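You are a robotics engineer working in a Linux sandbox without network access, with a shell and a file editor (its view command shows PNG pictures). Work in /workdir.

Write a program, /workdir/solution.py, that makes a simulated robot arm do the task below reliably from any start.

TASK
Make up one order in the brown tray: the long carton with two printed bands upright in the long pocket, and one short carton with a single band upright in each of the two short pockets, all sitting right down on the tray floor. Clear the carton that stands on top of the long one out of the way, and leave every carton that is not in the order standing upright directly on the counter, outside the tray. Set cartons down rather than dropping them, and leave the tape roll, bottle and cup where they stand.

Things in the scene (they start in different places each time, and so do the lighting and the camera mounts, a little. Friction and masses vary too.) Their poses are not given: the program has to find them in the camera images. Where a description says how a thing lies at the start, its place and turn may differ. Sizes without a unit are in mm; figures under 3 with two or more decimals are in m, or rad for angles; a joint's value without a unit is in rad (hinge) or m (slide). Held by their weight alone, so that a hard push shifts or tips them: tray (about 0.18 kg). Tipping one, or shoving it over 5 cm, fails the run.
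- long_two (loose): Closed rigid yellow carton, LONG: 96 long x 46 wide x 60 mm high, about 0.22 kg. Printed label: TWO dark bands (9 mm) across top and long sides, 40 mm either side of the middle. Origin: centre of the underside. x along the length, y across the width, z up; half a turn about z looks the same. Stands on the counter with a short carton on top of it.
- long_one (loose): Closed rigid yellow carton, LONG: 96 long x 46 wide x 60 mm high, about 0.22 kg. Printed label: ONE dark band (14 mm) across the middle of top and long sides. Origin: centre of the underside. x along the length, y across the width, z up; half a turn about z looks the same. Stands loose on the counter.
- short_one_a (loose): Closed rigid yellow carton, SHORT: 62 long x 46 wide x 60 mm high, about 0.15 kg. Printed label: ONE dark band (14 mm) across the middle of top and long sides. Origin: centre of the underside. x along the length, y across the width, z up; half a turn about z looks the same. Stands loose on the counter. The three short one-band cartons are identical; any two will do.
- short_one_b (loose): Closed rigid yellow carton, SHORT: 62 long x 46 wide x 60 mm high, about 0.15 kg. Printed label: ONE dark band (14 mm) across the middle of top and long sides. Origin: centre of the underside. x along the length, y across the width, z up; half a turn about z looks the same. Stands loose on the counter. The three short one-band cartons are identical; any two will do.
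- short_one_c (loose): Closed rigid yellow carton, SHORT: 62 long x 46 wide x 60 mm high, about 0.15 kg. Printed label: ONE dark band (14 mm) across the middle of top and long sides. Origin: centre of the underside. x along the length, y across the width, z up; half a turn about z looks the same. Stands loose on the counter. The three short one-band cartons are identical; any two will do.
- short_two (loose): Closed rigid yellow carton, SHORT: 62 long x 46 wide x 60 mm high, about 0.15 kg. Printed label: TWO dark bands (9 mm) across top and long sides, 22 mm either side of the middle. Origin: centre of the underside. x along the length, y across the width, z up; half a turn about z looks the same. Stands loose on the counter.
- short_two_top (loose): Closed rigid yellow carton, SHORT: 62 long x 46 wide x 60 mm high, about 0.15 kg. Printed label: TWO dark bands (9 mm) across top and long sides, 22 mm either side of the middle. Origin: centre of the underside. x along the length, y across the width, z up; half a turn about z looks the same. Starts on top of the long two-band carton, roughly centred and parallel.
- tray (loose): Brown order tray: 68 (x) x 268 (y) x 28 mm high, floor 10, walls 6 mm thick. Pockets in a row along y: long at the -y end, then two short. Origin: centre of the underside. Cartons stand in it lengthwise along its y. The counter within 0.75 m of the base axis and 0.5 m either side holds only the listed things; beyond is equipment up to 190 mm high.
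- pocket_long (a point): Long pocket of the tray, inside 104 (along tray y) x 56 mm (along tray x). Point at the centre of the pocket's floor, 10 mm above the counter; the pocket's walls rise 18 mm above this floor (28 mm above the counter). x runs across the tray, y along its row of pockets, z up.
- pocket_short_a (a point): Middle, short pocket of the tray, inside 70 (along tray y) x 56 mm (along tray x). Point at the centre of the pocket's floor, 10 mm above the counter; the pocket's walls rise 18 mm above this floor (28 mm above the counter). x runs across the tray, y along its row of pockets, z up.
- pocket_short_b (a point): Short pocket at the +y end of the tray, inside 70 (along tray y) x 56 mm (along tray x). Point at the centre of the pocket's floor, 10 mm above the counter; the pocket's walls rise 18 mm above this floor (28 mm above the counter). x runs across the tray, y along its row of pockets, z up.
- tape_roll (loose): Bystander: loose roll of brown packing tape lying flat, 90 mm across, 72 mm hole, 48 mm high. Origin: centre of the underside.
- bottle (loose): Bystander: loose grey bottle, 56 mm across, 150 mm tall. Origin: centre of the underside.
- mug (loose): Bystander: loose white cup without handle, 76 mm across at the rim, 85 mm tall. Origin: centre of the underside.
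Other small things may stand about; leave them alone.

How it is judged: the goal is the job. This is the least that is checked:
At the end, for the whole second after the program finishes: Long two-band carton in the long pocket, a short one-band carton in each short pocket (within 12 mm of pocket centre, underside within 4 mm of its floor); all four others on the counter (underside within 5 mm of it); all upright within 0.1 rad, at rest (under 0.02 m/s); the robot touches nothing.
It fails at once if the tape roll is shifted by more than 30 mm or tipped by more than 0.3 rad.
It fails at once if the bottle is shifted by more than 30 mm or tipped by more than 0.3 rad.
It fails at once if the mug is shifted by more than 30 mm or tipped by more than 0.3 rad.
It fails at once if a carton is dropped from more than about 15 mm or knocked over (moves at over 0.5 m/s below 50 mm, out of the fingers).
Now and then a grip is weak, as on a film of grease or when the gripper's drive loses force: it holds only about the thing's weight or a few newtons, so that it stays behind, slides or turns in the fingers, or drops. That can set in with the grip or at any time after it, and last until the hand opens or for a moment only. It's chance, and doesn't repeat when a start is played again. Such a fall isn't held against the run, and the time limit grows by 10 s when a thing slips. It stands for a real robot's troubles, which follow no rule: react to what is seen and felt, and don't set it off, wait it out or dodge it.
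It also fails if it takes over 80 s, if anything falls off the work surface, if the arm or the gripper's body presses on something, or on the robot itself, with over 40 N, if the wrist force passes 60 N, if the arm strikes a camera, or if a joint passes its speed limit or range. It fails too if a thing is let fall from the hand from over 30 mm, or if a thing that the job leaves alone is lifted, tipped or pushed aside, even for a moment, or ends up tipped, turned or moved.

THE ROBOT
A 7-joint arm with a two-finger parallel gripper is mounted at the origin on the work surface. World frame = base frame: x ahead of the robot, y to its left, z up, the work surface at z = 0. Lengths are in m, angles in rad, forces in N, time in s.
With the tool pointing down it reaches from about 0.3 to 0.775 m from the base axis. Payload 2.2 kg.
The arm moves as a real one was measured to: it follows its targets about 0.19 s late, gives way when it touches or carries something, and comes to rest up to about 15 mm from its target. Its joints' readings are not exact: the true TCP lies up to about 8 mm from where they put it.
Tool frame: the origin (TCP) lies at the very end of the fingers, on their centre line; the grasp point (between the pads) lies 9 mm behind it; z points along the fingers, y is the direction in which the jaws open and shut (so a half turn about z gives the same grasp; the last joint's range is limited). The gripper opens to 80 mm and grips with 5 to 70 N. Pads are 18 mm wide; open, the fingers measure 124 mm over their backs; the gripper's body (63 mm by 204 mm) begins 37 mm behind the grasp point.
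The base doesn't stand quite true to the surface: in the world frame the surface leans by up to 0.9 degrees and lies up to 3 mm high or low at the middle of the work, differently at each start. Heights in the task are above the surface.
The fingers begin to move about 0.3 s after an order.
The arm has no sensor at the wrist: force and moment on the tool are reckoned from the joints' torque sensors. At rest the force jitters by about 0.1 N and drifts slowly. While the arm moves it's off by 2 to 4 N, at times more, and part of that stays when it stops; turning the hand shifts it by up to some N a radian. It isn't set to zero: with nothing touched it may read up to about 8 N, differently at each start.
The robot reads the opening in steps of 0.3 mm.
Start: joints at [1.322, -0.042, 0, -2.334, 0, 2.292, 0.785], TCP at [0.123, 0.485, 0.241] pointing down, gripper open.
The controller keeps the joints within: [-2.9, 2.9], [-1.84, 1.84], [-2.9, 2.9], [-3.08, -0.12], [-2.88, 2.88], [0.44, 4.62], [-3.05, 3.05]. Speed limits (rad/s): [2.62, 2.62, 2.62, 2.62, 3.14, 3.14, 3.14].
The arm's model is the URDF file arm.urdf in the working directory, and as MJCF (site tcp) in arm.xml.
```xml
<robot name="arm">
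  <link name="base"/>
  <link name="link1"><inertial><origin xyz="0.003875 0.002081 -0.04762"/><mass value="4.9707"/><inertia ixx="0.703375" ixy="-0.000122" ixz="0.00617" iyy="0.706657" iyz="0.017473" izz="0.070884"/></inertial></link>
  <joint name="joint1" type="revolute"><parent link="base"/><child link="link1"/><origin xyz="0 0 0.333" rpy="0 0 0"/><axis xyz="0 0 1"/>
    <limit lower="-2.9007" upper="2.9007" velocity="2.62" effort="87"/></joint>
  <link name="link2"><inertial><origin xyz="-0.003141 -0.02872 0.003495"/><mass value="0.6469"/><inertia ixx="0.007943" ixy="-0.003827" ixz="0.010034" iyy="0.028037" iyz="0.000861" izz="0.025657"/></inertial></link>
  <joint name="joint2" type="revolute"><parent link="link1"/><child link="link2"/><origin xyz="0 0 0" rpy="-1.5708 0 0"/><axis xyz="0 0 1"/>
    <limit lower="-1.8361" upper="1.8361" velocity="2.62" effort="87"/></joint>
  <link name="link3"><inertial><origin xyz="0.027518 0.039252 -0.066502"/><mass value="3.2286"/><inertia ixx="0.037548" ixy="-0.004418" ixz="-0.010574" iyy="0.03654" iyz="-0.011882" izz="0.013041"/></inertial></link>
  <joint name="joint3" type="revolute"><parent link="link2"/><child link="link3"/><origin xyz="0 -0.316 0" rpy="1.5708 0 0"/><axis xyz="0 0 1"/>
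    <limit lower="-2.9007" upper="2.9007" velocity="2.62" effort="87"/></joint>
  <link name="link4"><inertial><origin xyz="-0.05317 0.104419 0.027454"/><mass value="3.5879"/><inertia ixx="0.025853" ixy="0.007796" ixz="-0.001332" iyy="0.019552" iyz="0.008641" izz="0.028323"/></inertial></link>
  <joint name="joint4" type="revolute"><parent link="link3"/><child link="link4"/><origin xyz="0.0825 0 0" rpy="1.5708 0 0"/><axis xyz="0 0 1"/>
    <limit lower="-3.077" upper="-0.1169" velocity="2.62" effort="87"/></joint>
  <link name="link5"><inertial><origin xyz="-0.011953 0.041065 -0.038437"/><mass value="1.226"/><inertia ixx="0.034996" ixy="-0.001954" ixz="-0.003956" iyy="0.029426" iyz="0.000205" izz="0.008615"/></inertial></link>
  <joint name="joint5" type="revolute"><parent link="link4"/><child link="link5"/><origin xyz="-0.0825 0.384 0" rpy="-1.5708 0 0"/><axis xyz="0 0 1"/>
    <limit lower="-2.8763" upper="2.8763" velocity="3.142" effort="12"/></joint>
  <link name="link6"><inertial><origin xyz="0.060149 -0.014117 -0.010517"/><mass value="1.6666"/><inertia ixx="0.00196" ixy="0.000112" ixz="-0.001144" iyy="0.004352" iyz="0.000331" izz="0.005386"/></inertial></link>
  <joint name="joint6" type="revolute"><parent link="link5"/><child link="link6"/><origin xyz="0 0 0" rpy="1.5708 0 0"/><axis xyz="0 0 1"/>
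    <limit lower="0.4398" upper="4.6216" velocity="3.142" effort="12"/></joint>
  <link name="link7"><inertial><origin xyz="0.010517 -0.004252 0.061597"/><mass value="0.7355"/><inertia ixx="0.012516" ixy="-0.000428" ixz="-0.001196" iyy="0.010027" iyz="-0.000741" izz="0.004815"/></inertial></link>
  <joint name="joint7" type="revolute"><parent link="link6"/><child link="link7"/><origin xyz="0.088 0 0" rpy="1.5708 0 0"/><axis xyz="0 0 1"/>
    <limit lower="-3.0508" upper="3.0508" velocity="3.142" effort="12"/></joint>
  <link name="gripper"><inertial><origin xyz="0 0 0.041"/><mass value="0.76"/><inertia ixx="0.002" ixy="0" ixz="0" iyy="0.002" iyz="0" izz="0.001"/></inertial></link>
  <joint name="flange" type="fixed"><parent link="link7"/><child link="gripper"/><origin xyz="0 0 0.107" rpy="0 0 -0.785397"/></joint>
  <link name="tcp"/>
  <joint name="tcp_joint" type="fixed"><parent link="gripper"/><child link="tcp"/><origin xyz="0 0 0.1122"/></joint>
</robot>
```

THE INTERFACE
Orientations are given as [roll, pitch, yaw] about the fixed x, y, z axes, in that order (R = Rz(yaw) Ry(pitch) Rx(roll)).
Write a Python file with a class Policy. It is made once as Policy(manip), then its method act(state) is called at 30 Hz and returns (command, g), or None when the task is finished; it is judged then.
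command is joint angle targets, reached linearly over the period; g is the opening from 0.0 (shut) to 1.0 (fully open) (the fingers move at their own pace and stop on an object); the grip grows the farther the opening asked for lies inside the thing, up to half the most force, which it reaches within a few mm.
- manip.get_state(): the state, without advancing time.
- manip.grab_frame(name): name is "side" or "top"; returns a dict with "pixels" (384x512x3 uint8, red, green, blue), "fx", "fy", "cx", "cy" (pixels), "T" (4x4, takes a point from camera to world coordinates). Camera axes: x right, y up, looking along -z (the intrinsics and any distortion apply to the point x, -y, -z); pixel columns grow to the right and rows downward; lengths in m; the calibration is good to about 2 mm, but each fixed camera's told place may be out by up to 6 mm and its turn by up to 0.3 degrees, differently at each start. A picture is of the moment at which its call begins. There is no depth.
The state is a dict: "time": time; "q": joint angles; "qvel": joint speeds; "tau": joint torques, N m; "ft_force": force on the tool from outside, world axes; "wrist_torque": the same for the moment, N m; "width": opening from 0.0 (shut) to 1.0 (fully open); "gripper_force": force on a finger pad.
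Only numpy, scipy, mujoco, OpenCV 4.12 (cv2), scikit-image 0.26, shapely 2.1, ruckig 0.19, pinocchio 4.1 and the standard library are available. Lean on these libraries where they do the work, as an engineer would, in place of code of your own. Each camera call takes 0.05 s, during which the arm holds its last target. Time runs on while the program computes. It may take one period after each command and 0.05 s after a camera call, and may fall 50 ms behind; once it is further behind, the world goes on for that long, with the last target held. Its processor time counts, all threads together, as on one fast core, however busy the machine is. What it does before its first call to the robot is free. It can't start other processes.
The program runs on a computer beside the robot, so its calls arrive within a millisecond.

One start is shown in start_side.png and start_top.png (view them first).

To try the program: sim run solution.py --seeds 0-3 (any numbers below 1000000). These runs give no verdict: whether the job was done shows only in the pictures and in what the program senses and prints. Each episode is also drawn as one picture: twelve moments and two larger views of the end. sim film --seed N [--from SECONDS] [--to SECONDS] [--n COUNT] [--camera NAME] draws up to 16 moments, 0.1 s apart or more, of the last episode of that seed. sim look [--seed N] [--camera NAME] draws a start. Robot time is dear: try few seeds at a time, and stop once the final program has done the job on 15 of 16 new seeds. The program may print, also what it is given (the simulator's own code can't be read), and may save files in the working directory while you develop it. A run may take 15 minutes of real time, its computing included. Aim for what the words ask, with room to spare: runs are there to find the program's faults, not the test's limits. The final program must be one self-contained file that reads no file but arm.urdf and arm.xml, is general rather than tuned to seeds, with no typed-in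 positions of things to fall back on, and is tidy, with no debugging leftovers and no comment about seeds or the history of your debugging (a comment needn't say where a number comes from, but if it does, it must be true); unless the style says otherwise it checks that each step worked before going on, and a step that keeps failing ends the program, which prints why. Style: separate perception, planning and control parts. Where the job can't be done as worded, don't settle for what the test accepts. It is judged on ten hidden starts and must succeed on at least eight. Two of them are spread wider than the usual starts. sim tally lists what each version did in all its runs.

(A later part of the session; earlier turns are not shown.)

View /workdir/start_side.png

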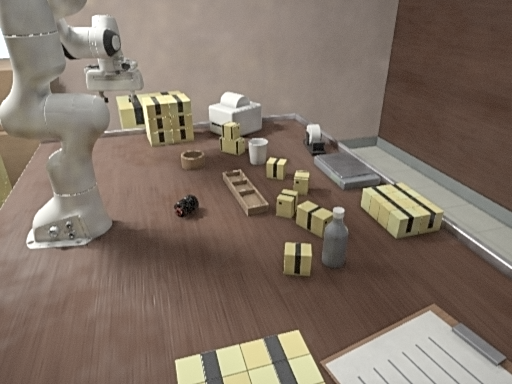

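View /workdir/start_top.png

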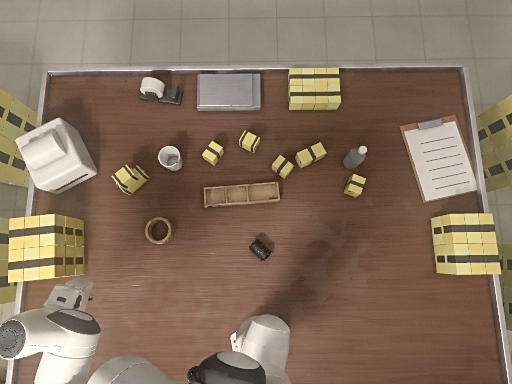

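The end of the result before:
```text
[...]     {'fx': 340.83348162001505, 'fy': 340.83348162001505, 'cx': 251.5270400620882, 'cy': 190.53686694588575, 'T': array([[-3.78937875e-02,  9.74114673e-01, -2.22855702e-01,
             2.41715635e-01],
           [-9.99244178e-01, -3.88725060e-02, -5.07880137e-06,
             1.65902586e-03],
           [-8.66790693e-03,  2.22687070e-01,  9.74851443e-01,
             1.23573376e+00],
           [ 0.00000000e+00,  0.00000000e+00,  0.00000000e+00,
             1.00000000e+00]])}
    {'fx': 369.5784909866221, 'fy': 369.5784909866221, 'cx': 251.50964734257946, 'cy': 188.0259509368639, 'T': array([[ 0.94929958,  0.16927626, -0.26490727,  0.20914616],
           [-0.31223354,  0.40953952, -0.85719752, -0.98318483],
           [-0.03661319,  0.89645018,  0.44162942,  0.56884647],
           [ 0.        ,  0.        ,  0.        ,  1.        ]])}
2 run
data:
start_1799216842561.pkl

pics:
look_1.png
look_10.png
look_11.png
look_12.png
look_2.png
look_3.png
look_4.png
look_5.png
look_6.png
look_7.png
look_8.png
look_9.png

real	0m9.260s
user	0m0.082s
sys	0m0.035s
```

```bash
cd /workdir; python -c "
import cv2,numpy as np
ims=[cv2.imread(f'pics/look_{i}.png') for i in range(1,13)]
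print(ims[0].shape)
ims=[cv2.resize(i[60:330,60:460],None,fx=1.6,fy=1.6,interpolation=cv2.INTER_CUBIC) for i in ims]
cv2.imwrite('/tmp/a.png',np.vstack([np.hstack(ims[i*3:i*3+3]) for i in range(4)]))
"; sim tally; sim look --seed 0; sleep 1
```

View /tmp/a.png

```text
(384, 512, 3)
version 1, dev/grab.py: 2 runs, on seeds 0-1; peak wrist force 0 N, highest fall 0 mm, largest shift of a thing to be left alone 0 mm
The program as it stands hasn't run.
picture: /workdir/pics/look_13.png
```

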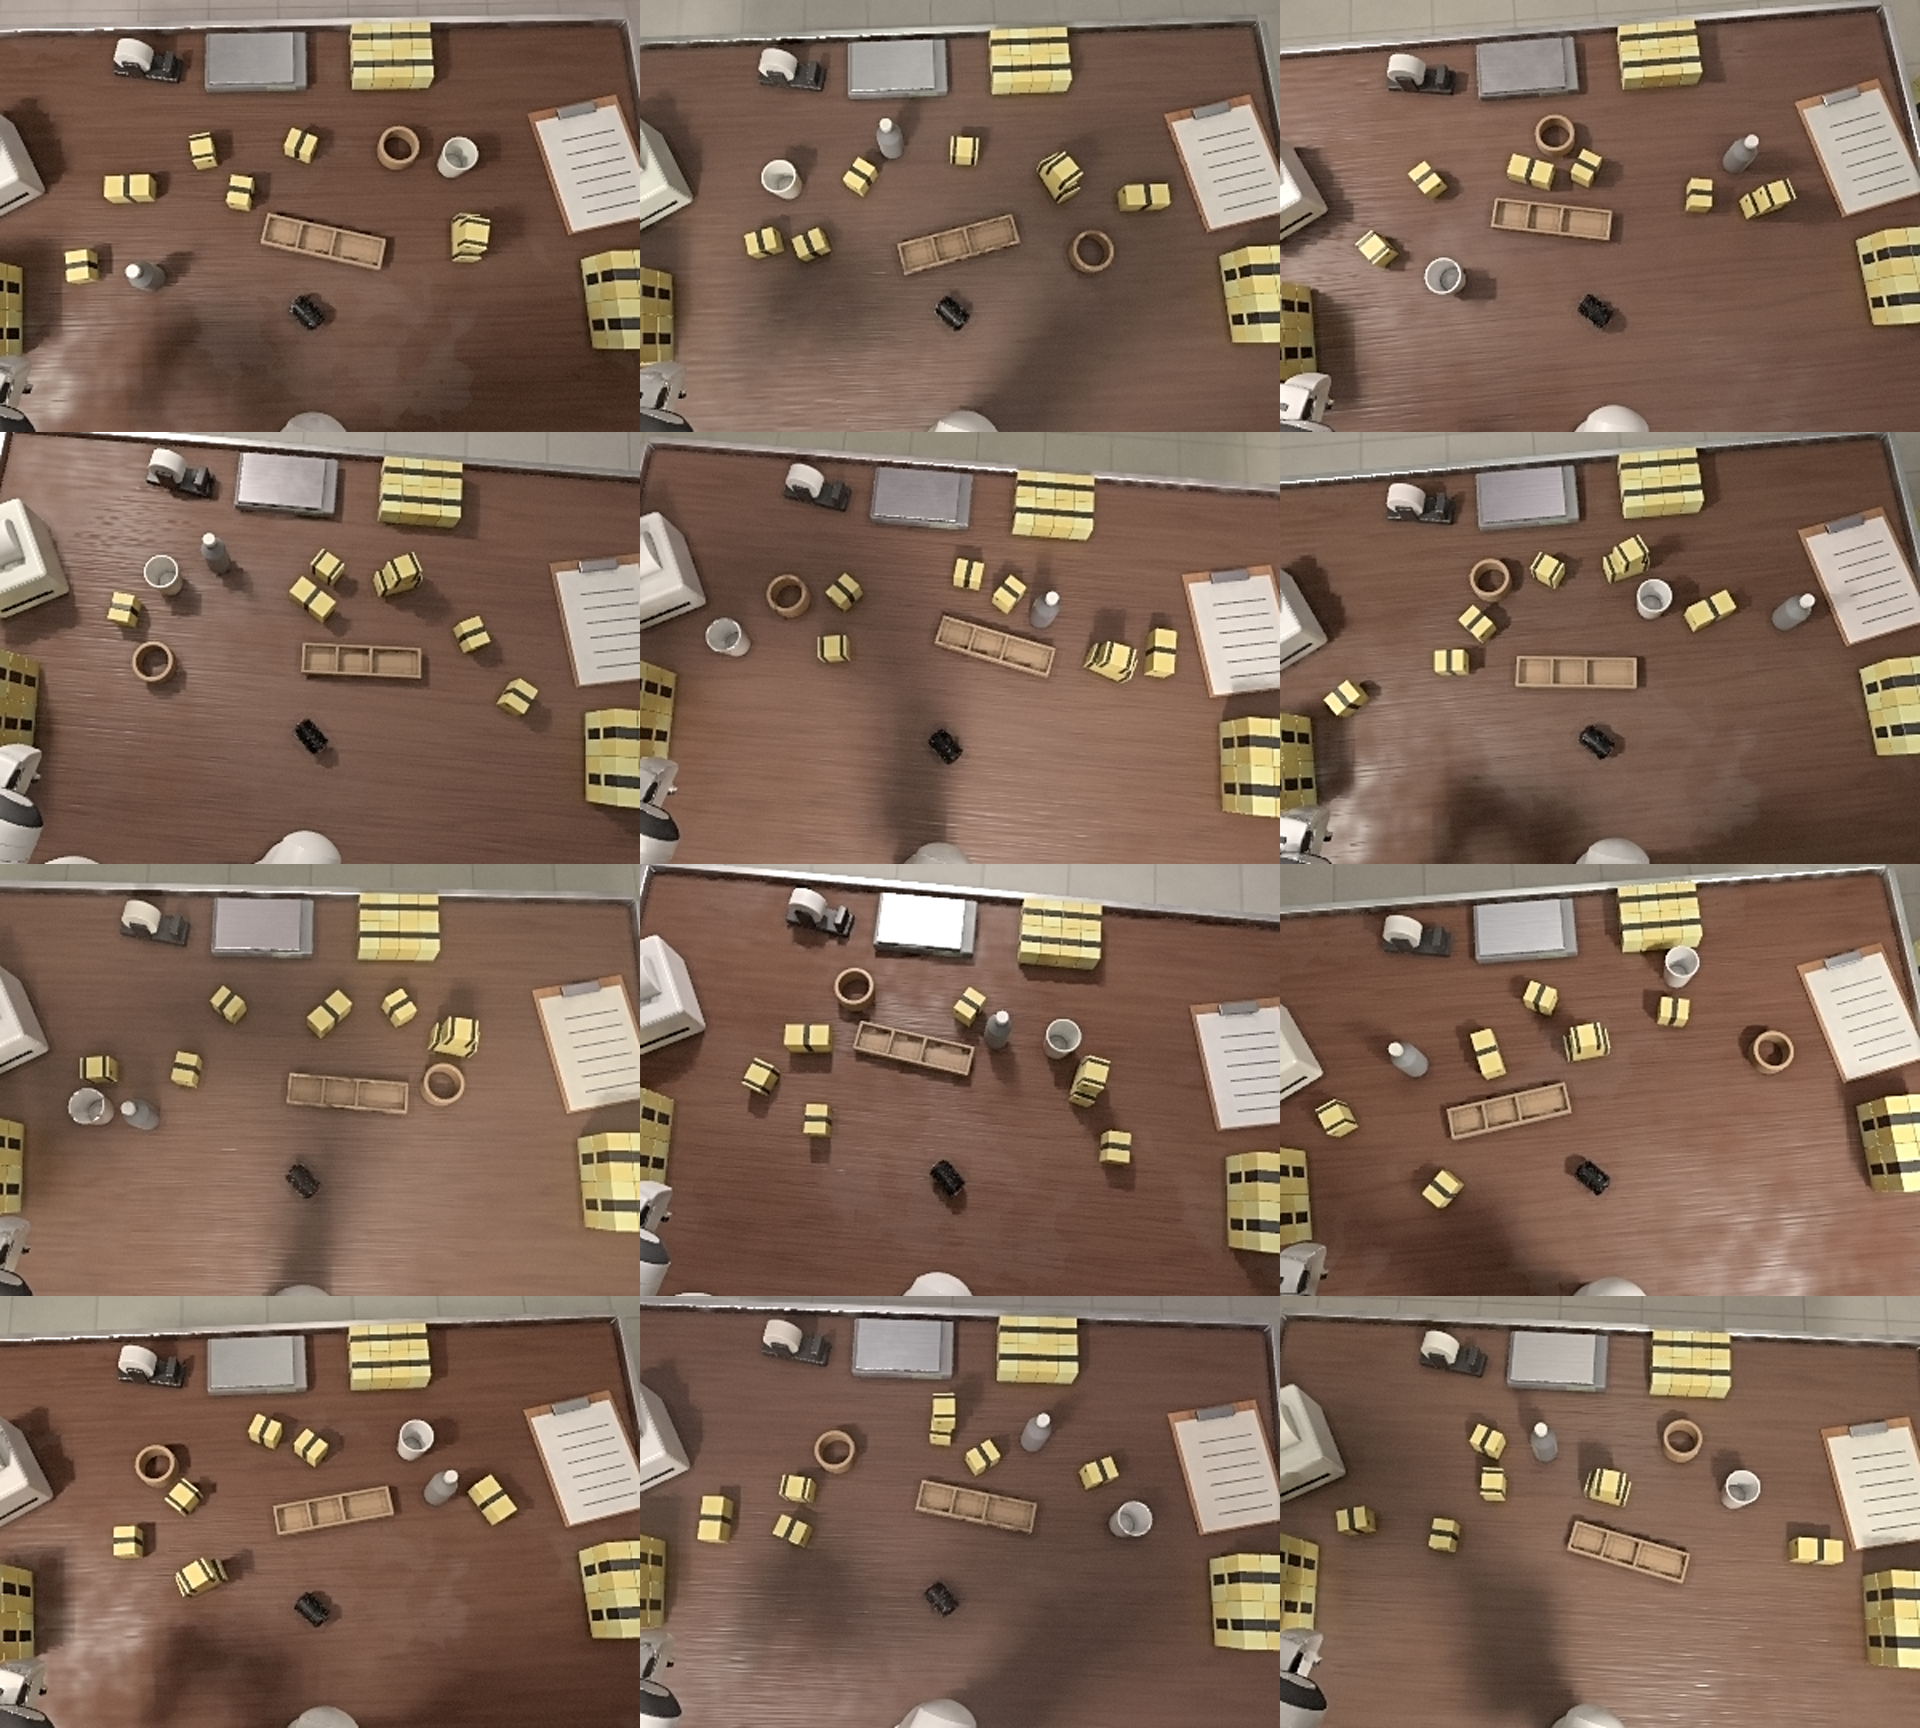

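```bash
cd /workdir; cat > dev/dyn.py <<'E'
import numpy as np, pickle, mujoco
from scipy.spatial.transform import Rotation as Rot
M=mujoco.MjModel.from_xml_path('arm.xml'); D=mujoco.MjData(M)
def fk(q):
    D.qpos[:]=q; mujoco.mj_kinematics(M,D); mujoco.mj_comPos(M,D)
    J=np.zeros((6,7)); mujoco.mj_jacSite(M,D,J[:3],J[3:],0)
    return D.site_xpos[0].copy(),D.site_xmat[0].reshape(3,3).copy(),J
def ik(p,R,q):
    q=q.copy()
    for _ in range(60):
        a,B,J=fk(q); e=np.r_[p-a,Rot.from_matrix(R@B.T).as_rotvec()]
        if abs(e).max()<1e-6: break
        J[:,2]=0
        q+=np.clip(np.linalg.pinv(J)@e,-.3,.3)
    return q
def down(y,t=0): return Rot.from_euler('xyz',[np.pi,0,y]).as_matrix()@Rot.from_euler('y',t).as_matrix()
class Policy:
    def __init__(s,m):
        s.m=m; s.log=[]; s.fr=[]; s.gen=s.run(); s.q=m.get_state()['q'].copy(); s.g=1.
    def snap(s):
        s.fr.append((s.m.get_state(),{n:s.m.grab_frame(n) for n in('top','side')}))
    def go(s,p,R,T,hold):
        q0=s.q.copy(); q1=ik(np.array(p),R,q0); n=int(T*30)
        for i in range(1,n+1):
            u=i/n; s.q=q0+(q1-q0)*(10*u**3-15*u**4+6*u**5); yield
        for i in range(int(hold*30)): yield
    def run(s):
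        s.snap()
        yield from s.go([.5,0,.25],down(np.pi/2),2,1.2); s.snap()
        s.g=0.6
        yield from s.go([.5,0,.12],down(np.pi/2),1,1.2); s.snap()
        s.g=1
        for d in ([.502,0,.12],[.504,0,.12],[.504,.002,.12],[.504,.004,.12],[.5,0,.12]):
            yield from s.go(d,down(np.pi/2),.1,.7)
        yield from s.go([.5,0,.09],down(np.pi/2),1.2,.8); s.snap()
        yield from s.go([.5,0,.12],down(np.pi/2,.4),1.,.8); s.snap()
        yield from s.go([.5,0,.12],down(np.pi/2,-.4),1.2,.8); s.snap()
        yield from s.go([.5,0,.25],down(np.pi/2),.8,.2)
        yield from s.go([.45,-.3,.22],down(0),1.2,1); s.snap()
        pickle.dump((s.log,s.fr),open('data/dyn.pkl','wb'))
    def act(s,st):
        try: next(s.gen)
        except StopIteration: return None
        s.log.append((st,s.q.copy(),s.g)); return s.q,s.g
E
sim run dev/dyn.py --seeds 0; ls -la data pics/look_13.png; python -c "
import cv2;print(cv2.imread('pics/look_13.png').shape)
import matplotlib"
```

```text
seed 0: ran (20.4 s)
  peaks (forces smoothed over 0.04 s; joint_speed as a share of its limit): {'wrist_N': 2.03, 'joint_speed': 0.61}
seed 0 drawn, picture: /workdir/pics/film_3_0.png
1 run
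-rw-r--r-- 1 agent agent 279640 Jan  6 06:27 pics/look_13.png

data:
total 11812
drwxr-xr-x 2 agent agent    4096 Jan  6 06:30 .
drwxr-xr-x 5 agent agent    4096 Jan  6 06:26 ..
-rw-r--r-- 1 agent agent 8543524 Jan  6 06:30 dyn.pkl
-rw-r--r-- 1 agent agent 3541177 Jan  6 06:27 start_1799216842561.pkl
(384, 512, 3)
Traceback (most recent call last):
  File "<string>", line 3, in <module>
    import matplotlib
ModuleNotFoundError: No module named 'matplotlib'
```

```bash
cd /workdir; cat > dev/an.py <<'E'
import sys; sys.path.insert(0,'dev')
from dyn import *
import cv2
np.set_printoptions(precision=1,suppress=True,linewidth=200)
log,fr=pickle.load(open('data/dyn.pkl','rb'))
for st,q,g in log[::4]:
    a,A,_=fk(st['q']); b,B,_=fk(q)
    print('%.2f'%st['time'],b*1e3,(a-b)*1e3,(st['q']-q)*1e3,st['ft_force'],'%.3f %.1f'%(st['width'],g))
t=[f[1]['top']['pixels'][100:280,160:340,::-1] for f in fr[1:6]]; s=[f[1]['side']['pixels'][60:240,180:360,::-1] for f in fr[1:6]]
cv2.imwrite('/tmp/a.png',cv2.resize(np.vstack([np.hstack(t),np.hstack(s)]),None,fx=2.2,fy=2.2,interpolation=cv2.INTER_CUBIC))
E
python dev/an.py
```

View /tmp/a.png

View /workdir/pics/film_3_0.png

```text
0.00 [122.9 483.8 240.4] [-0.  0. -0.] [ 0.1  0.   0.  -0.   0.   0.   0.1] [ 1.8  2.1 -3.5] 1.000 1.0
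0.23 [126.2 483.  240.4] [-3.3  0.8 -0.1] [ 6.7  0.1 -0.  -0.2 -0.   0.1  8. ] [ 1.6  2.  -3.6] 1.000 1.0
0.37 [139.9 479.2 240.6] [-16.9   4.1  -0.7] [34.9  0.4 -0.  -1.4 -0.   0.6 41.8] [ 1.2  1.6 -3.5] 1.000 1.0
0.50 [168.1 470.1 241.1] [-40.7  12.   -1.3] [ 85.1   1.   -0.   -2.2   0.    1.6 105.3] [-0.2  1.9 -4.1] 1.000 1.0
0.63 [210.9 452.5 241.7] [-66.4  24.6  -2. ] [142.6   1.9  -0.5  -3.    0.    3.2 173.9] [-0.5  2.8 -4. ] 1.000 1.0
0.77 [265.1 423.2 242.6] [-86.3  42.2  -2.8] [196.3   3.1  -3.6  -4.1   0.    5.4 236.5] [-1.3  4.  -3.4] 1.000 1.0
0.90 [324.4 379.8 243.7] [-96.   63.4  -3.9] [239.3   4.6  -8.2  -5.3   0.    7.9 286.1] [ 0.   4.3 -4.3] 1.000 1.0
1.03 [381.4 322.7 244.9] [-94.   84.8  -5.1] [267.    6.3 -12.8  -6.7  -0.   10.7 318.3] [ 0.5  4.5 -3.3] 1.000 1.0
1.17 [429.1 256.  246.1] [-80.9 101.3  -6. ] [276.6   7.9 -16.4  -7.5  -0.   13.5 330.1] [ 0.7  4.2 -3.6] 1.000 1.0
1.30 [463.7 186.4 247.2] [-60.2 108.4  -6.2] [267.3   9.5 -18.7  -6.7   0.   16.2 320.1] [ 0.7  3.7 -3.4] 1.000 1.0
1.43 [484.9 121.6 248.2] [-37.6 103.4  -6.3] [239.8  10.9 -19.7  -5.7   0.   18.6 289.2] [ 1.6  3.2 -3.4] 1.000 1.0
1.57 [495.2  68.2 249. ] [-18.7  87.   -6.5] [197.9  12.  -19.9  -5.4  -0.   20.4 240.8] [ 0.7  2.9 -4.2] 1.000 1.0
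1.70 [499.   30.3 249.6] [-6.6 63.2 -7. ] [146.8  12.8 -19.9  -5.8   0.   21.8 180.6] [ 0.4  1.7 -3.8] 1.000 1.0
1.83 [499.9   8.7 249.9] [-0.7 37.1 -7.3] [ 93.8  13.2 -19.9  -6.1   0.   22.5 116.8] [ 1.1  2.  -3.9] 1.000 1.0
1.97 [500.    0.8 250. ] [ 1.1 14.2 -7.4] [ 48.   13.4 -19.9  -6.3  -0.   22.8  60.1] [ 1.3  2.8 -4.2] 1.000 1.0
2.10 [500.  -0. 250.] [ 1.3  0.2 -7.4] [ 20.2  13.4 -19.9  -6.3  -0.   22.8  23.6] [ 0.   2.5 -4.9] 1.000 1.0
2.23 [500.  -0. 250.] [ 1.3 -2.4 -7.4] [ 14.1  13.4 -19.1  -6.3  -0.   22.8  12.8] [ 0.   3.7 -5.1] 1.000 1.0
2.37 [500.  -0. 250.] [ 1.3 -0.4 -7.4] [ 14.1  13.4 -15.   -6.3   0.   22.8  12.6] [-0.1  3.  -5.4] 1.000 1.0
2.50 [500.  -0. 250.] [ 1.3  0.7 -7.4] [ 14.1  13.4 -12.8  -6.3   0.   22.8  12.6] [ 0.   2.7 -5.1] 1.000 1.0
2.63 [500.  -0. 250.] [ 1.3  0.8 -7.4] [ 14.1  13.4 -12.7  -6.3   0.   22.8  12.6] [ 0.   2.7 -5. ] 1.000 1.0
2.77 [500.  -0. 250.] [ 1.3  0.8 -7.4] [ 14.1  13.4 -12.7  -6.3   0.   22.8  12.6] [ 0.2  2.7 -5.2] 1.000 1.0
2.90 [500.  -0. 250.] [ 1.3  0.8 -7.4] [ 14.1  13.4 -12.7  -6.3   0.   22.8  12.6] [ 0.3  2.4 -5.1] 1.000 1.0
3.03 [500.  -0. 250.] [ 1.3  0.8 -7.4] [ 14.1  13.4 -12.7  -6.3   0.   22.8  12.6] [ 0.2  2.4 -5.3] 1.000 1.0
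3.17 [500.  -0. 250.] [ 1.3  0.8 -7.4] [ 14.1  13.4 -12.7  -6.3  -0.   22.8  12.6] [ 0.1  2.6 -5.3] 1.000 1.0
3.30 [500.  -0. 250.] [ 1.3  0.8 -7.4] [ 14.1  13.3 -12.7  -6.3  -0.   22.7  12.6] [ 0.3  2.6 -5.2] 1.000 0.6
3.53 [500.7  -0.  245.3] [ 0.6  0.8 -2.7] [ 14.1   4.3 -12.7  -3.6   0.   11.   12.6] [ 0.3  2.7 -5.1] 1.000 0.6
3.67 [502.8  -0.  228.5] [-1.6  0.8 14.1] [ 14.1 -28.4 -12.7   6.1   0.  -31.4  12.6] [ 0.3  2.5 -5.1] 1.000 0.6
3.80 [504.9  -0.  200.4] [-4.5  0.8 39. ] [  14.1  -78.1  -12.7   20.5    0.  -101.1   12.6] [ 0.2  2.2 -3.1] 0.922 0.6
3.93 [504.8  -0.  168.2] [-4.3  0.7 55.9] [  14.1 -114.7  -12.7   26.9    0.  -146.3   12.6] [-0.7  3.1 -2.1] 0.763 0.6
4.07 [502.8  -0.  140.7] [-1.8  0.7 54.2] [  14.1 -115.2  -12.7   23.1    0.  -144.5   12.5] [ 0.1  3.3 -2.3] 0.621 0.6
4.20 [500.7  -0.  124.5] [-0.8  0.5 36.4] [  14.1  -80.   -12.7   15.3    0.1 -106.9   12.5] [ 0.5  3.  -3.4] 0.599 0.6
4.33 [500.  -0. 120.] [-2.1  0.4 13.1] [ 14.1 -30.  -12.7   8.1   0.1 -56.   12.5] [-0.4  2.6 -5.2] 0.599 0.6
4.47 [500.  -0. 120.] [-3.   0.3 -1.6] [ 14.1   3.5 -12.7   6.3   0.1 -24.5  12.5] [ 0.5  2.3 -4.3] 0.599 0.6
4.60 [500.  -0. 120.] [-2.9  0.3 -4.4] [ 14.1  10.2 -12.7   6.3   0.1 -17.5  12.5] [ 0.5  2.2 -2.4] 0.599 0.6
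4.73 [500.  -0. 120.] [-2.5  0.3 -4.2] [ 14.1  10.2 -12.7   6.3   0.1 -15.8  12.5] [ 0.   2.2 -2.8] 0.599 0.6
4.87 [500.  -0. 120.] [-2.4  0.3 -4.2] [ 14.1  10.2 -12.7   6.3   0.1 -15.4  12.5] [-0.1  2.2 -2.9] 0.599 0.6
5.00 [500.  -0. 120.] [-2.4  0.3 -4.2] [ 14.1  10.2 -12.7   6.3   0.1 -15.3  12.5] [-0.2  2.3 -2.9] 0.599 0.6
5.13 [500.  -0. 120.] [-2.4  0.3 -4.2] [ 14.1  10.2 -12.7   6.3   0.1 -15.3  12.5] [-0.2  2.1 -3. ] 0.599 0.6
5.27 [500.  -0. 120.] [-2.4  0.3 -4.2] [ 14.1  10.2 -12.7   6.3   0.1 -15.3  12.5] [-0.   2.2 -3. ] 0.599 0.6
5.40 [500.  -0. 120.] [-2.4  0.3 -4.2] [ 14.1  10.2 -12.7   6.3   0.1 -15.3  12.5] [-0.1  2.3 -3.1] 0.599 0.6
5.53 [500.  -0. 120.] [-2.4  0.3 -4.2] [ 14.1  10.2 -12.7   6.3   0.1 -15.3  12.5] [-0.1  2.1 -3.2] 0.599 0.6
5.77 [502.   0. 120.] [-4.4  0.3 -4.2] [ 14.1   5.7 -12.7  -0.6   0.  -12.9  12.5] [-0.1  2.2 -3.2] 0.599 1.0
5.90 [502.   0. 120.] [-4.3  0.3 -4.2] [ 14.1   5.7 -12.7  -0.6   0.  -12.6  12.5] [-0.   2.2 -3. ] 0.599 1.0
6.03 [502.   0. 120.] [-4.3  0.3 -4.1] [ 14.1   5.7 -12.7  -0.6   0.1 -12.4  12.5] [ 0.   2.2 -3.1] 0.612 1.0
6.17 [502.   0. 120.] [-4.3  0.3 -4.1] [ 14.1   5.7 -12.7  -0.6   0.1 -12.4  12.5] [-0.2  2.3 -3. ] 0.754 1.0
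6.30 [502.   0. 120.] [-4.2  0.3 -4.1] [ 14.1   5.7 -12.7  -0.6   0.1 -12.4  12.5] [-0.   2.2 -3.1] 0.918 1.0
6.43 [502.   0. 120.] [-4.2  0.3 -4.1] [ 14.1   5.7 -12.7  -0.6   0.1 -12.4  12.5] [-0.   2.2 -3.1] 0.996 1.0
6.57 [504.   0. 120.] [-6.2  0.3 -4.1] [ 14.1   1.3 -12.7  -7.5   0.1  -9.9  12.5] [-0.   2.1 -3.3] 1.000 1.0
6.70 [504.   0. 120.] [-5.9  0.3 -3.9] [ 14.1   1.3 -12.7  -6.8   0.1  -9.9  12.5] [ 0.1  2.5 -3.4] 1.000 1.0
6.83 [504.   0. 120.] [-5.1  0.3 -3.3] [ 14.1   1.3 -12.7  -5.2   0.1  -9.9  12.5] [-0.6  2.7 -3.8] 1.000 1.0
6.97 [504.   0. 120.] [-4.9  0.3 -3.2] [ 14.1   1.3 -12.7  -4.8   0.1  -9.9  12.5] [-0.7  2.7 -3.8] 1.000 1.0
7.10 [504.   0. 120.] [-4.9  0.3 -3.2] [ 14.1   1.3 -12.7  -4.8   0.1  -9.9  12.5] [-0.6  2.9 -3.9] 1.000 1.0
7.23 [504.   0. 120.] [-4.9  0.3 -3.2] [ 14.1   1.3 -12.7  -4.8   0.1  -9.9  12.5] [-0.6  2.8 -3.8] 1.000 1.0
7.37 [504.   2. 120.] [-4.9 -1.7 -3.2] [ 10.2   1.2 -12.7  -4.8   0.1  -9.9   8.6] [-0.7  2.9 -3.9] 1.000 1.0
7.50 [504.   2. 120.] [-4.9 -1.4 -3.2] [ 10.2   1.2 -12.2  -4.8   0.1  -9.9   8.6] [-0.2  2.6 -3.7] 1.000 1.0
7.63 [504.   2. 120.] [-4.9 -0.7 -3.2] [ 10.2   1.2 -10.9  -4.8   0.1  -9.9   8.6] [ 0.1  2.9 -3.9] 1.000 1.0
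7.77 [504.   2. 120.] [-4.9 -0.6 -3.2] [ 10.2   1.2 -10.5  -4.8   0.1  -9.9   8.6] [ 0.3  2.9 -4. ] 1.000 1.0
7.90 [504.   2. 120.] [-4.9 -0.6 -3.2] [ 10.2   1.2 -10.5  -4.8   0.1  -9.9   8.6] [ 0.2  3.1 -4.1] 1.000 1.0
8.03 [504.   2. 120.] [-4.9 -0.6 -3.2] [ 10.2   1.2 -10.5  -4.8   0.1  -9.9   8.6] [ 0.2  2.9 -4. ] 1.000 1.0
8.17 [504.   4. 120.] [-4.9 -2.6 -3.2] [  6.2   1.2 -10.5  -4.8   0.1  -9.9   4.6] [ 0.3  3.  -4. ] 1.000 1.0
8.30 [504.   4. 120.] [-4.9 -2.2 -3.2] [ 6.2  1.2 -9.9 -4.8  0.1 -9.9  4.6] [ 0.3  2.9 -3.9] 1.000 1.0
8.43 [504.   4. 120.] [-4.9 -1.5 -3.2] [ 6.2  1.2 -8.5 -4.8  0.1 -9.9  4.6] [-0.   2.5 -3.6] 1.000 1.0
8.57 [504.   4. 120.] [-4.9 -1.3 -3.2] [ 6.2  1.2 -8.1 -4.8  0.1 -9.9  4.6] [ 0.3  2.7 -3.6] 1.000 1.0
8.70 [504.   4. 120.] [-4.9 -1.3 -3.2] [ 6.2  1.2 -8.1 -4.8  0.1 -9.9  4.6] [ 0.3  2.6 -3.7] 1.000 1.0
8.83 [504.   4. 120.] [-4.9 -1.3 -3.2] [ 6.2  1.2 -8.1 -4.8  0.1 -9.9  4.6] [ 0.2  2.5 -3.6] 1.000 1.0
8.97 [500.  -0. 120.] [-0.9  2.7 -3.2] [ 14.1  10.2  -8.1   9.    0.  -14.7  12.5] [ 0.1  2.5 -3.6] 1.000 1.0
9.10 [500.  -0. 120.] [-0.9  2.6 -3.2] [ 14.   10.2  -8.1   9.    0.1 -14.7  12.5] [ 0.1  2.8 -3.6] 1.000 1.0
9.23 [500.  -0. 120.] [-0.9  2.2 -3.2] [ 13.1  10.2  -8.1   9.    0.1 -14.7  12.5] [ 0.1  2.7 -3.4] 1.000 1.0
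9.37 [500.  -0. 120.] [-0.9  1.9 -3.2] [ 12.5  10.2  -8.1   9.    0.1 -14.7  12.5] [ 0.5  2.8 -3.4] 1.000 1.0
9.50 [500.  -0. 120.] [-0.9  1.9 -3.2] [ 12.5  10.2  -8.1   9.    0.1 -14.7  12.5] [ 0.2  2.8 -3.5] 1.000 1.0
9.63 [500.  -0. 120.] [-0.9  1.9 -3.2] [ 12.5  10.2  -8.1   9.    0.1 -14.7  12.5] [ 0.3  2.9 -3.4] 1.000 1.0
9.77 [500.   -0.  119.8] [-0.9  1.9 -3. ] [ 12.5   9.8  -8.1   9.    0.1 -15.1  12.5] [ 0.1  2.8 -3.3] 1.000 1.0
9.90 [500.1  -0.  118.4] [-0.9  1.9 -1.6] [ 12.5   6.2  -8.1   8.9   0.1 -18.6  12.5] [ 0.3  2.9 -3.4] 1.000 1.0
10.03 [500.2  -0.  114.9] [-1.   1.9  1.9] [ 12.5  -2.4  -8.1   8.6   0.1 -27.   12.5] [ 0.3  2.7 -3.4] 1.000 1.0
10.17 [500.2  -0.  109.6] [-1.2  1.9  7.1] [ 12.5 -15.4  -8.1   7.9   0.1 -39.3  12.5] [ 0.4  2.8 -3.1] 1.000 1.0
10.30 [500.3  -0.  103.4] [-1.6  1.9 11.4] [ 12.5 -27.4  -8.1   5.4   0.1 -47.8  12.5] [ 0.9  2.3 -2.6] 1.000 1.0
10.43 [500.2  -0.   97.6] [-2.   1.9 12.5] [ 12.5 -31.5  -8.1   3.    0.1 -49.   12.5] [ 0.7  2.5 -2.9] 1.000 1.0
10.57 [500.1  -0.   93.1] [-2.3  1.8 10.5] [ 12.5 -27.2  -8.1   2.2   0.1 -44.5  12.5] [ 0.3  2.6 -2.8] 1.000 1.0
10.70 [500.   -0.   90.6] [-2.6  1.8  6.6] [ 12.5 -18.2  -8.1   2.    0.1 -36.1  12.5] [ 1.   2.7 -2.6] 1.000 1.0
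10.83 [500.  -0.  90.] [-2.9  1.8  2.7] [ 12.5  -8.8  -8.1   2.    0.1 -27.5  12.5] [ 0.2  2.6 -2.2] 1.000 1.0
10.97 [500.  -0.  90.] [-3.1  1.8  0.5] [ 12.5  -3.7  -8.1   2.    0.1 -22.7  12.5] [ 0.3  3.  -2.7] 1.000 1.0
11.10 [500.  -0.  90.] [-3.   1.8  0.3] [ 12.5  -3.   -8.1   2.    0.1 -21.8  12.5] [ 0.3  2.7 -2.8] 1.000 1.0
11.23 [500.  -0.  90.] [-3.   1.8  0.3] [ 12.5  -3.   -8.1   2.    0.1 -21.5  12.5] [ 0.3  2.9 -3. ] 1.000 1.0
11.37 [500.  -0.  90.] [-3.   1.8  0.3] [ 12.5  -3.   -8.1   2.    0.1 -21.5  12.5] [ 0.   2.8 -2.9] 1.000 1.0
11.50 [500.  -0.  90.] [-3.   1.8  0.3] [ 12.5  -3.   -8.1   2.    0.1 -21.5  12.5] [ 0.1  2.9 -3.1] 1.000 1.0
11.63 [500.  -0.  90.] [-3.   1.8  0.3] [ 12.5  -3.   -8.1   2.    0.1 -21.5  12.5] [ 0.   2.7 -2.9] 1.000 1.0
11.87 [499.9  -0.3  90.2] [-2.9  2.1  0.1] [ 13.3  -2.6  -8.1   1.5  -5.4 -19.4  17.7] [ 0.   2.7 -2.9] 1.000 1.0
12.00 [498.9  -2.5  91.6] [-1.9  4.3 -1.3] [ 20.3   0.5  -8.1  -3.2 -55.1  -0.4  65.4] [ 0.1  2.9 -3. ] 1.000 1.0
12.13 [497.   -6.   95.3] [ 0.   6.8 -5. ] [  33.8    7.5   -8.1  -13.5 -153.9   42.   158.4] [ 0.1  3.4 -3.3] 1.000 1.0
12.27 [495.5  -7.3 101.3] [  1.    5.8 -11.2] [  46.8   17.    -8.1  -27.3 -232.6   96.5  235.9] [-0.5  4.1 -3.8] 1.000 1.0
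12.40 [496.1  -5.2 109. ] [ -2.2  -0.1 -18.6] [  50.8   26.5   -8.1  -33.6 -258.1  121.5  260.5] [-0.5  3.6 -3.7] 1.000 1.0
12.53 [498.3  -2.  116. ] [ -4.8  -5.7 -21.7] [  43.3   30.6   -8.1  -27.5 -221.   111.   221.9] [ 1.1  3.4 -4.1] 1.000 1.0
12.67 [499.8  -0.2 119.6] [ -4.5  -7.2 -18. ] [  28.4   26.1   -8.1  -16.7 -139.7   77.6  139.4] [ 0.3  2.  -4.1] 1.000 1.0
12.80 [500.   0. 120.] [ -2.3  -6.  -11.6] [ 15.2  18.4  -8.1  -7.8 -62.   44.4  60.9] [ 1.2  2.9 -3.3] 1.000 1.0
12.93 [500.   0. 120.] [-1.1 -4.6 -8.3] [ 11.1  14.   -8.1  -4.7 -30.2  30.8  28.5] [ 0.5  1.6 -2.6] 1.000 1.0
13.07 [500.   0. 120.] [-1.1 -3.7 -7.8] [ 11.2  13.4  -8.   -4.5 -23.   27.9  21.2] [ 1.1  1.5 -2.7] 1.000 1.0
13.20 [500.   0. 120.] [-1.1 -3.5 -7.8] [ 11.2  13.4  -8.   -4.5 -21.6  27.2  19.5] [ 1.   1.5 -2.5] 1.000 1.0
13.33 [500.   0. 120.] [-1.2 -3.5 -7.8] [ 11.1  13.4  -8.   -4.5 -21.3  27.1  19.1] [ 0.7  1.4 -2.7] 1.000 1.0
13.47 [500.   0. 120.] [-1.2 -3.5 -7.8] [ 11.2  13.4  -8.   -4.5 -21.2  27.1  19. ] [ 0.8  1.5 -2.7] 1.000 1.0
13.60 [500.   0. 120.] [-1.1 -3.5 -7.8] [ 11.1  13.4  -8.   -4.5 -20.9  27.   18.7] [ 0.7  1.3 -2.5] 1.000 1.0
13.83 [498.8   0.4 119.3] [ 0.  -3.8 -7.2] [ 7.2 13.4 -8.  -4.5  6.2 27.  -7.2] [ 0.6  1.3 -2.6] 1.000 1.0
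13.97 [494.7   1.3 117.1] [ 4.  -4.4 -4.9] [  -7.7   13.4   -7.5   -4.5  110.6   26.5 -107.2] [ 0.3  1.3 -2.4] 1.000 1.0
14.10 [489.1   1.7 114. ] [ 7.6 -5.2 -2.8] [ -34.5   13.4   -4.7   -4.5  258.1   24.1 -258.3] [ 0.5  1.7 -1.9] 1.000 1.0
14.23 [485.5   0.5 112.1] [ 6.2 -5.3 -3.3] [ -60.7   13.4   -1.1   -4.5  370.5   22.1 -375. ] [-0.1  1.8 -1.9] 1.000 1.0
14.37 [486.8  -1.2 112.8] [ 0.1 -3.1 -6.6] [ -71.3   13.4    1.6   -4.5  420.7   22.1 -425.5] [ 1.   1.8 -2.8] 1.000 1.0
14.50 [491.9  -1.7 115.5] [ -6.8  -0.8 -10.3] [ -65.1   13.4    3.5   -4.5  395.4   22.1 -397.5] [ 0.6  2.1 -3. ] 1.000 1.0
14.63 [497.1  -0.8 118.4] [ -9.5   0.9 -11.9] [ -47.    13.4    4.1   -4.5  302.8   22.1 -301.9] [ 0.   1.7 -5.3] 1.000 1.0
14.77 [499.7  -0.1 119.8] [ -7.4   2.6 -10.8] [ -25.5   13.4    4.1   -4.5  175.5   22.1 -173.3] [-0.1  2.9 -5.3] 1.000 1.0
14.90 [500.   0. 120.] [-3.9  3.9 -9. ] [-10.2  13.4   4.1  -4.5  70.6  22.1 -68. ] [-0.1  1.9 -5.5] 1.000 1.0
15.03 [500.   0. 120.] [-2.4  3.3 -8.1] [ -6.7  13.4   4.1  -4.5  29.5  22.1 -27.1] [-0.3  1.8 -5.6] 1.000 1.0
15.17 [500.   0. 120.] [-2.   2.8 -7.9] [ -6.7  13.4   4.1  -4.4  20.3  22.1 -18.1] [-1.   2.1 -5.3] 1.000 1.0
15.30 [500.   0. 120.] [-1.8  2.7 -7.8] [ -6.7  13.4   4.1  -4.3  18.4  22.1 -16.2] [-0.6  1.7 -5.3] 1.000 1.0
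15.43 [500.   0. 120.] [-1.8  2.7 -7.8] [ -6.7  13.4   4.1  -4.1  18.1  22.1 -15.8] [-0.7  1.6 -5.4] 1.000 1.0
15.57 [500.   0. 120.] [-1.7  2.7 -7.8] [ -6.7  13.4   4.1  -4.1  18.   22.1 -15.7] [-0.7  1.6 -5.4] 1.000 1.0
15.70 [500.   -0.  120.1] [-1.7  2.7 -7.9] [ -6.6  13.6   4.1  -4.1  17.5  22.2 -15.3] [-0.7  1.7 -5.2] 1.000 1.0
15.93 [500.7  -1.6 128.3] [ -2.4   4.3 -16.1] [ -0.8  32.1   4.1  -5.  -23.1  32.5  23.6] [-0.5  1.9 -5.3] 1.000 1.0
16.07 [502.   -5.3 155.3] [ -2.6   8.  -41.5] [  18.3   91.1    3.7   -6.8 -155.8   66.3  152. ] [-0.6  2.1 -6.5] 1.000 1.0
16.20 [501.9  -6.5 194. ] [ -0.2   8.5 -69.8] [  42.2  158.3    1.5   -4.8 -283.1  100.   287.3] [-0.1  2.4 -7.7] 1.000 1.0
16.33 [500.8  -3.3 229.4] [  5.7   2.6 -76.8] [  49.2  180.2   -0.6    5.1 -302.   105.   310.6] [-0.5  2.9 -6. ] 1.000 1.0
16.47 [500.1  -0.4 247.8] [ 10.2  -3.5 -53.9] [  33.4  134.9   -1.9   15.1 -210.5   76.3  217.6] [ 1.9  1.7 -4.7] 1.000 1.0
16.60 [500.  -0. 250.] [  9.4  -4.9 -18.6] [ 10.8  57.6  -2.1  16.5 -89.5  34.7  93. ] [ 0.3  2.4 -3.1] 1.000 1.0
16.73 [500.  -0. 250.] [ 7.1 -3.7  0.8] [  2.4  12.6  -2.1  13.9 -35.6  11.7  37. ] [ 0.   2.3 -3.1] 1.000 1.0
16.87 [500.2  -1.5 249.9] [ 4.6 -0.9  1.9] [  5.4   3.9  -2.1   6.8 -23.5   9.9  20. ] [ 1.2  2.4 -4.4] 1.000 1.0
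17.00 [502.  -15.9 248.6] [ 0.2 13.7  0.4] [ 34.   -3.8  -2.1  -5.  -21.    7.6 -29.3] [ 1.1  1.6 -4.1] 1.000 1.0
17.13 [504.6 -50.8 245.4] [-3.  45.3  2.7] [  95.3  -21.9   -2.1  -19.6  -17.4    2.3 -131.5] [ 0.5  4.  -3.1] 1.000 1.0
17.27 [ 503.8 -104.1  240.4] [-3.1 79.2  6.2] [ 160.3  -46.8   -2.5  -39.4  -16.9   -5.8 -233. ] [ 1.4  4.4 -4.5] 1.000 1.0
17.40 [ 495.6 -166.8  234.4] [  2.9 100.6   9.1] [ 201.5  -67.4   -5.3  -56.2  -16.9  -15.3 -306.1] [ 1.3  4.3 -4.1] 1.000 1.0
17.53 [ 480.4 -225.8  228.3] [ 13.  100.8  10.8] [ 204.5  -73.    -9.6  -59.   -16.9  -21.6 -329.7] [ 3.  3. -5.] 1.000 1.0
17.67 [ 463.9 -270.   223.4] [17.8 80.5  9.4] [ 168.4  -62.5  -12.5  -51.   -16.9  -20.5 -295.1] [ 3.4  1.1 -3.4] 1.000 1.0
17.80 [ 453.1 -293.8  220.7] [11.4 48.1  5.1] [ 105.4  -42.1  -13.2  -37.4  -16.9  -16.1 -213.6] [ 4.2 -0.3 -3.7] 1.000 1.0
17.93 [ 450.  -299.9  220. ] [-1.5 16.3  0.3] [  40.7  -21.3  -13.2  -23.7  -16.9  -11.8 -117.5] [ 4.7 -1.8 -3.2] 1.000 1.0
18.07 [ 450. -300.  220.] [-9.5 -0.3 -2.3] [  6.4  -9.7 -13.2 -15.7 -16.9 -10.1 -53.8] [ 4.7 -0.7 -3.4] 1.000 1.0
18.20 [ 450. -300.  220.] [-9.6 -1.6 -2.4] [  2.9  -7.8 -11.9 -13.6 -16.9 -10.1 -24.8] [ 4.5 -0.8 -4.3] 1.000 1.0
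18.33 [ 450. -300.  220.] [-7.9  0.3 -2.1] [  2.9  -7.8  -7.3 -12.8 -16.9 -10.1 -11.9] [ 4.7 -2.  -4.4] 1.000 1.0
18.47 [ 450. -300.  220.] [-7.4  0.9 -2.1] [  2.9  -7.8  -5.8 -12.7 -16.9 -10.1  -7.8] [ 4.5 -2.3 -4.1] 1.000 1.0
18.60 [ 450. -300.  220.] [-7.4  0.9 -2.1] [  2.9  -7.8  -5.8 -12.7 -16.9 -10.1  -7. ] [ 4.3 -2.4 -3.7] 1.000 1.0
18.73 [ 450. -300.  220.] [-7.4  0.9 -2.1] [  2.9  -7.8  -5.8 -12.7 -16.9 -10.1  -6.7] [ 4.4 -2.1 -3.9] 1.000 1.0
18.87 [ 450. -300.  220.] [-7.4  0.9 -2.1] [  2.9  -7.8  -5.8 -12.7 -16.9 -10.1  -6.6] [ 4.5 -2.3 -3.9] 1.000 1.0
```

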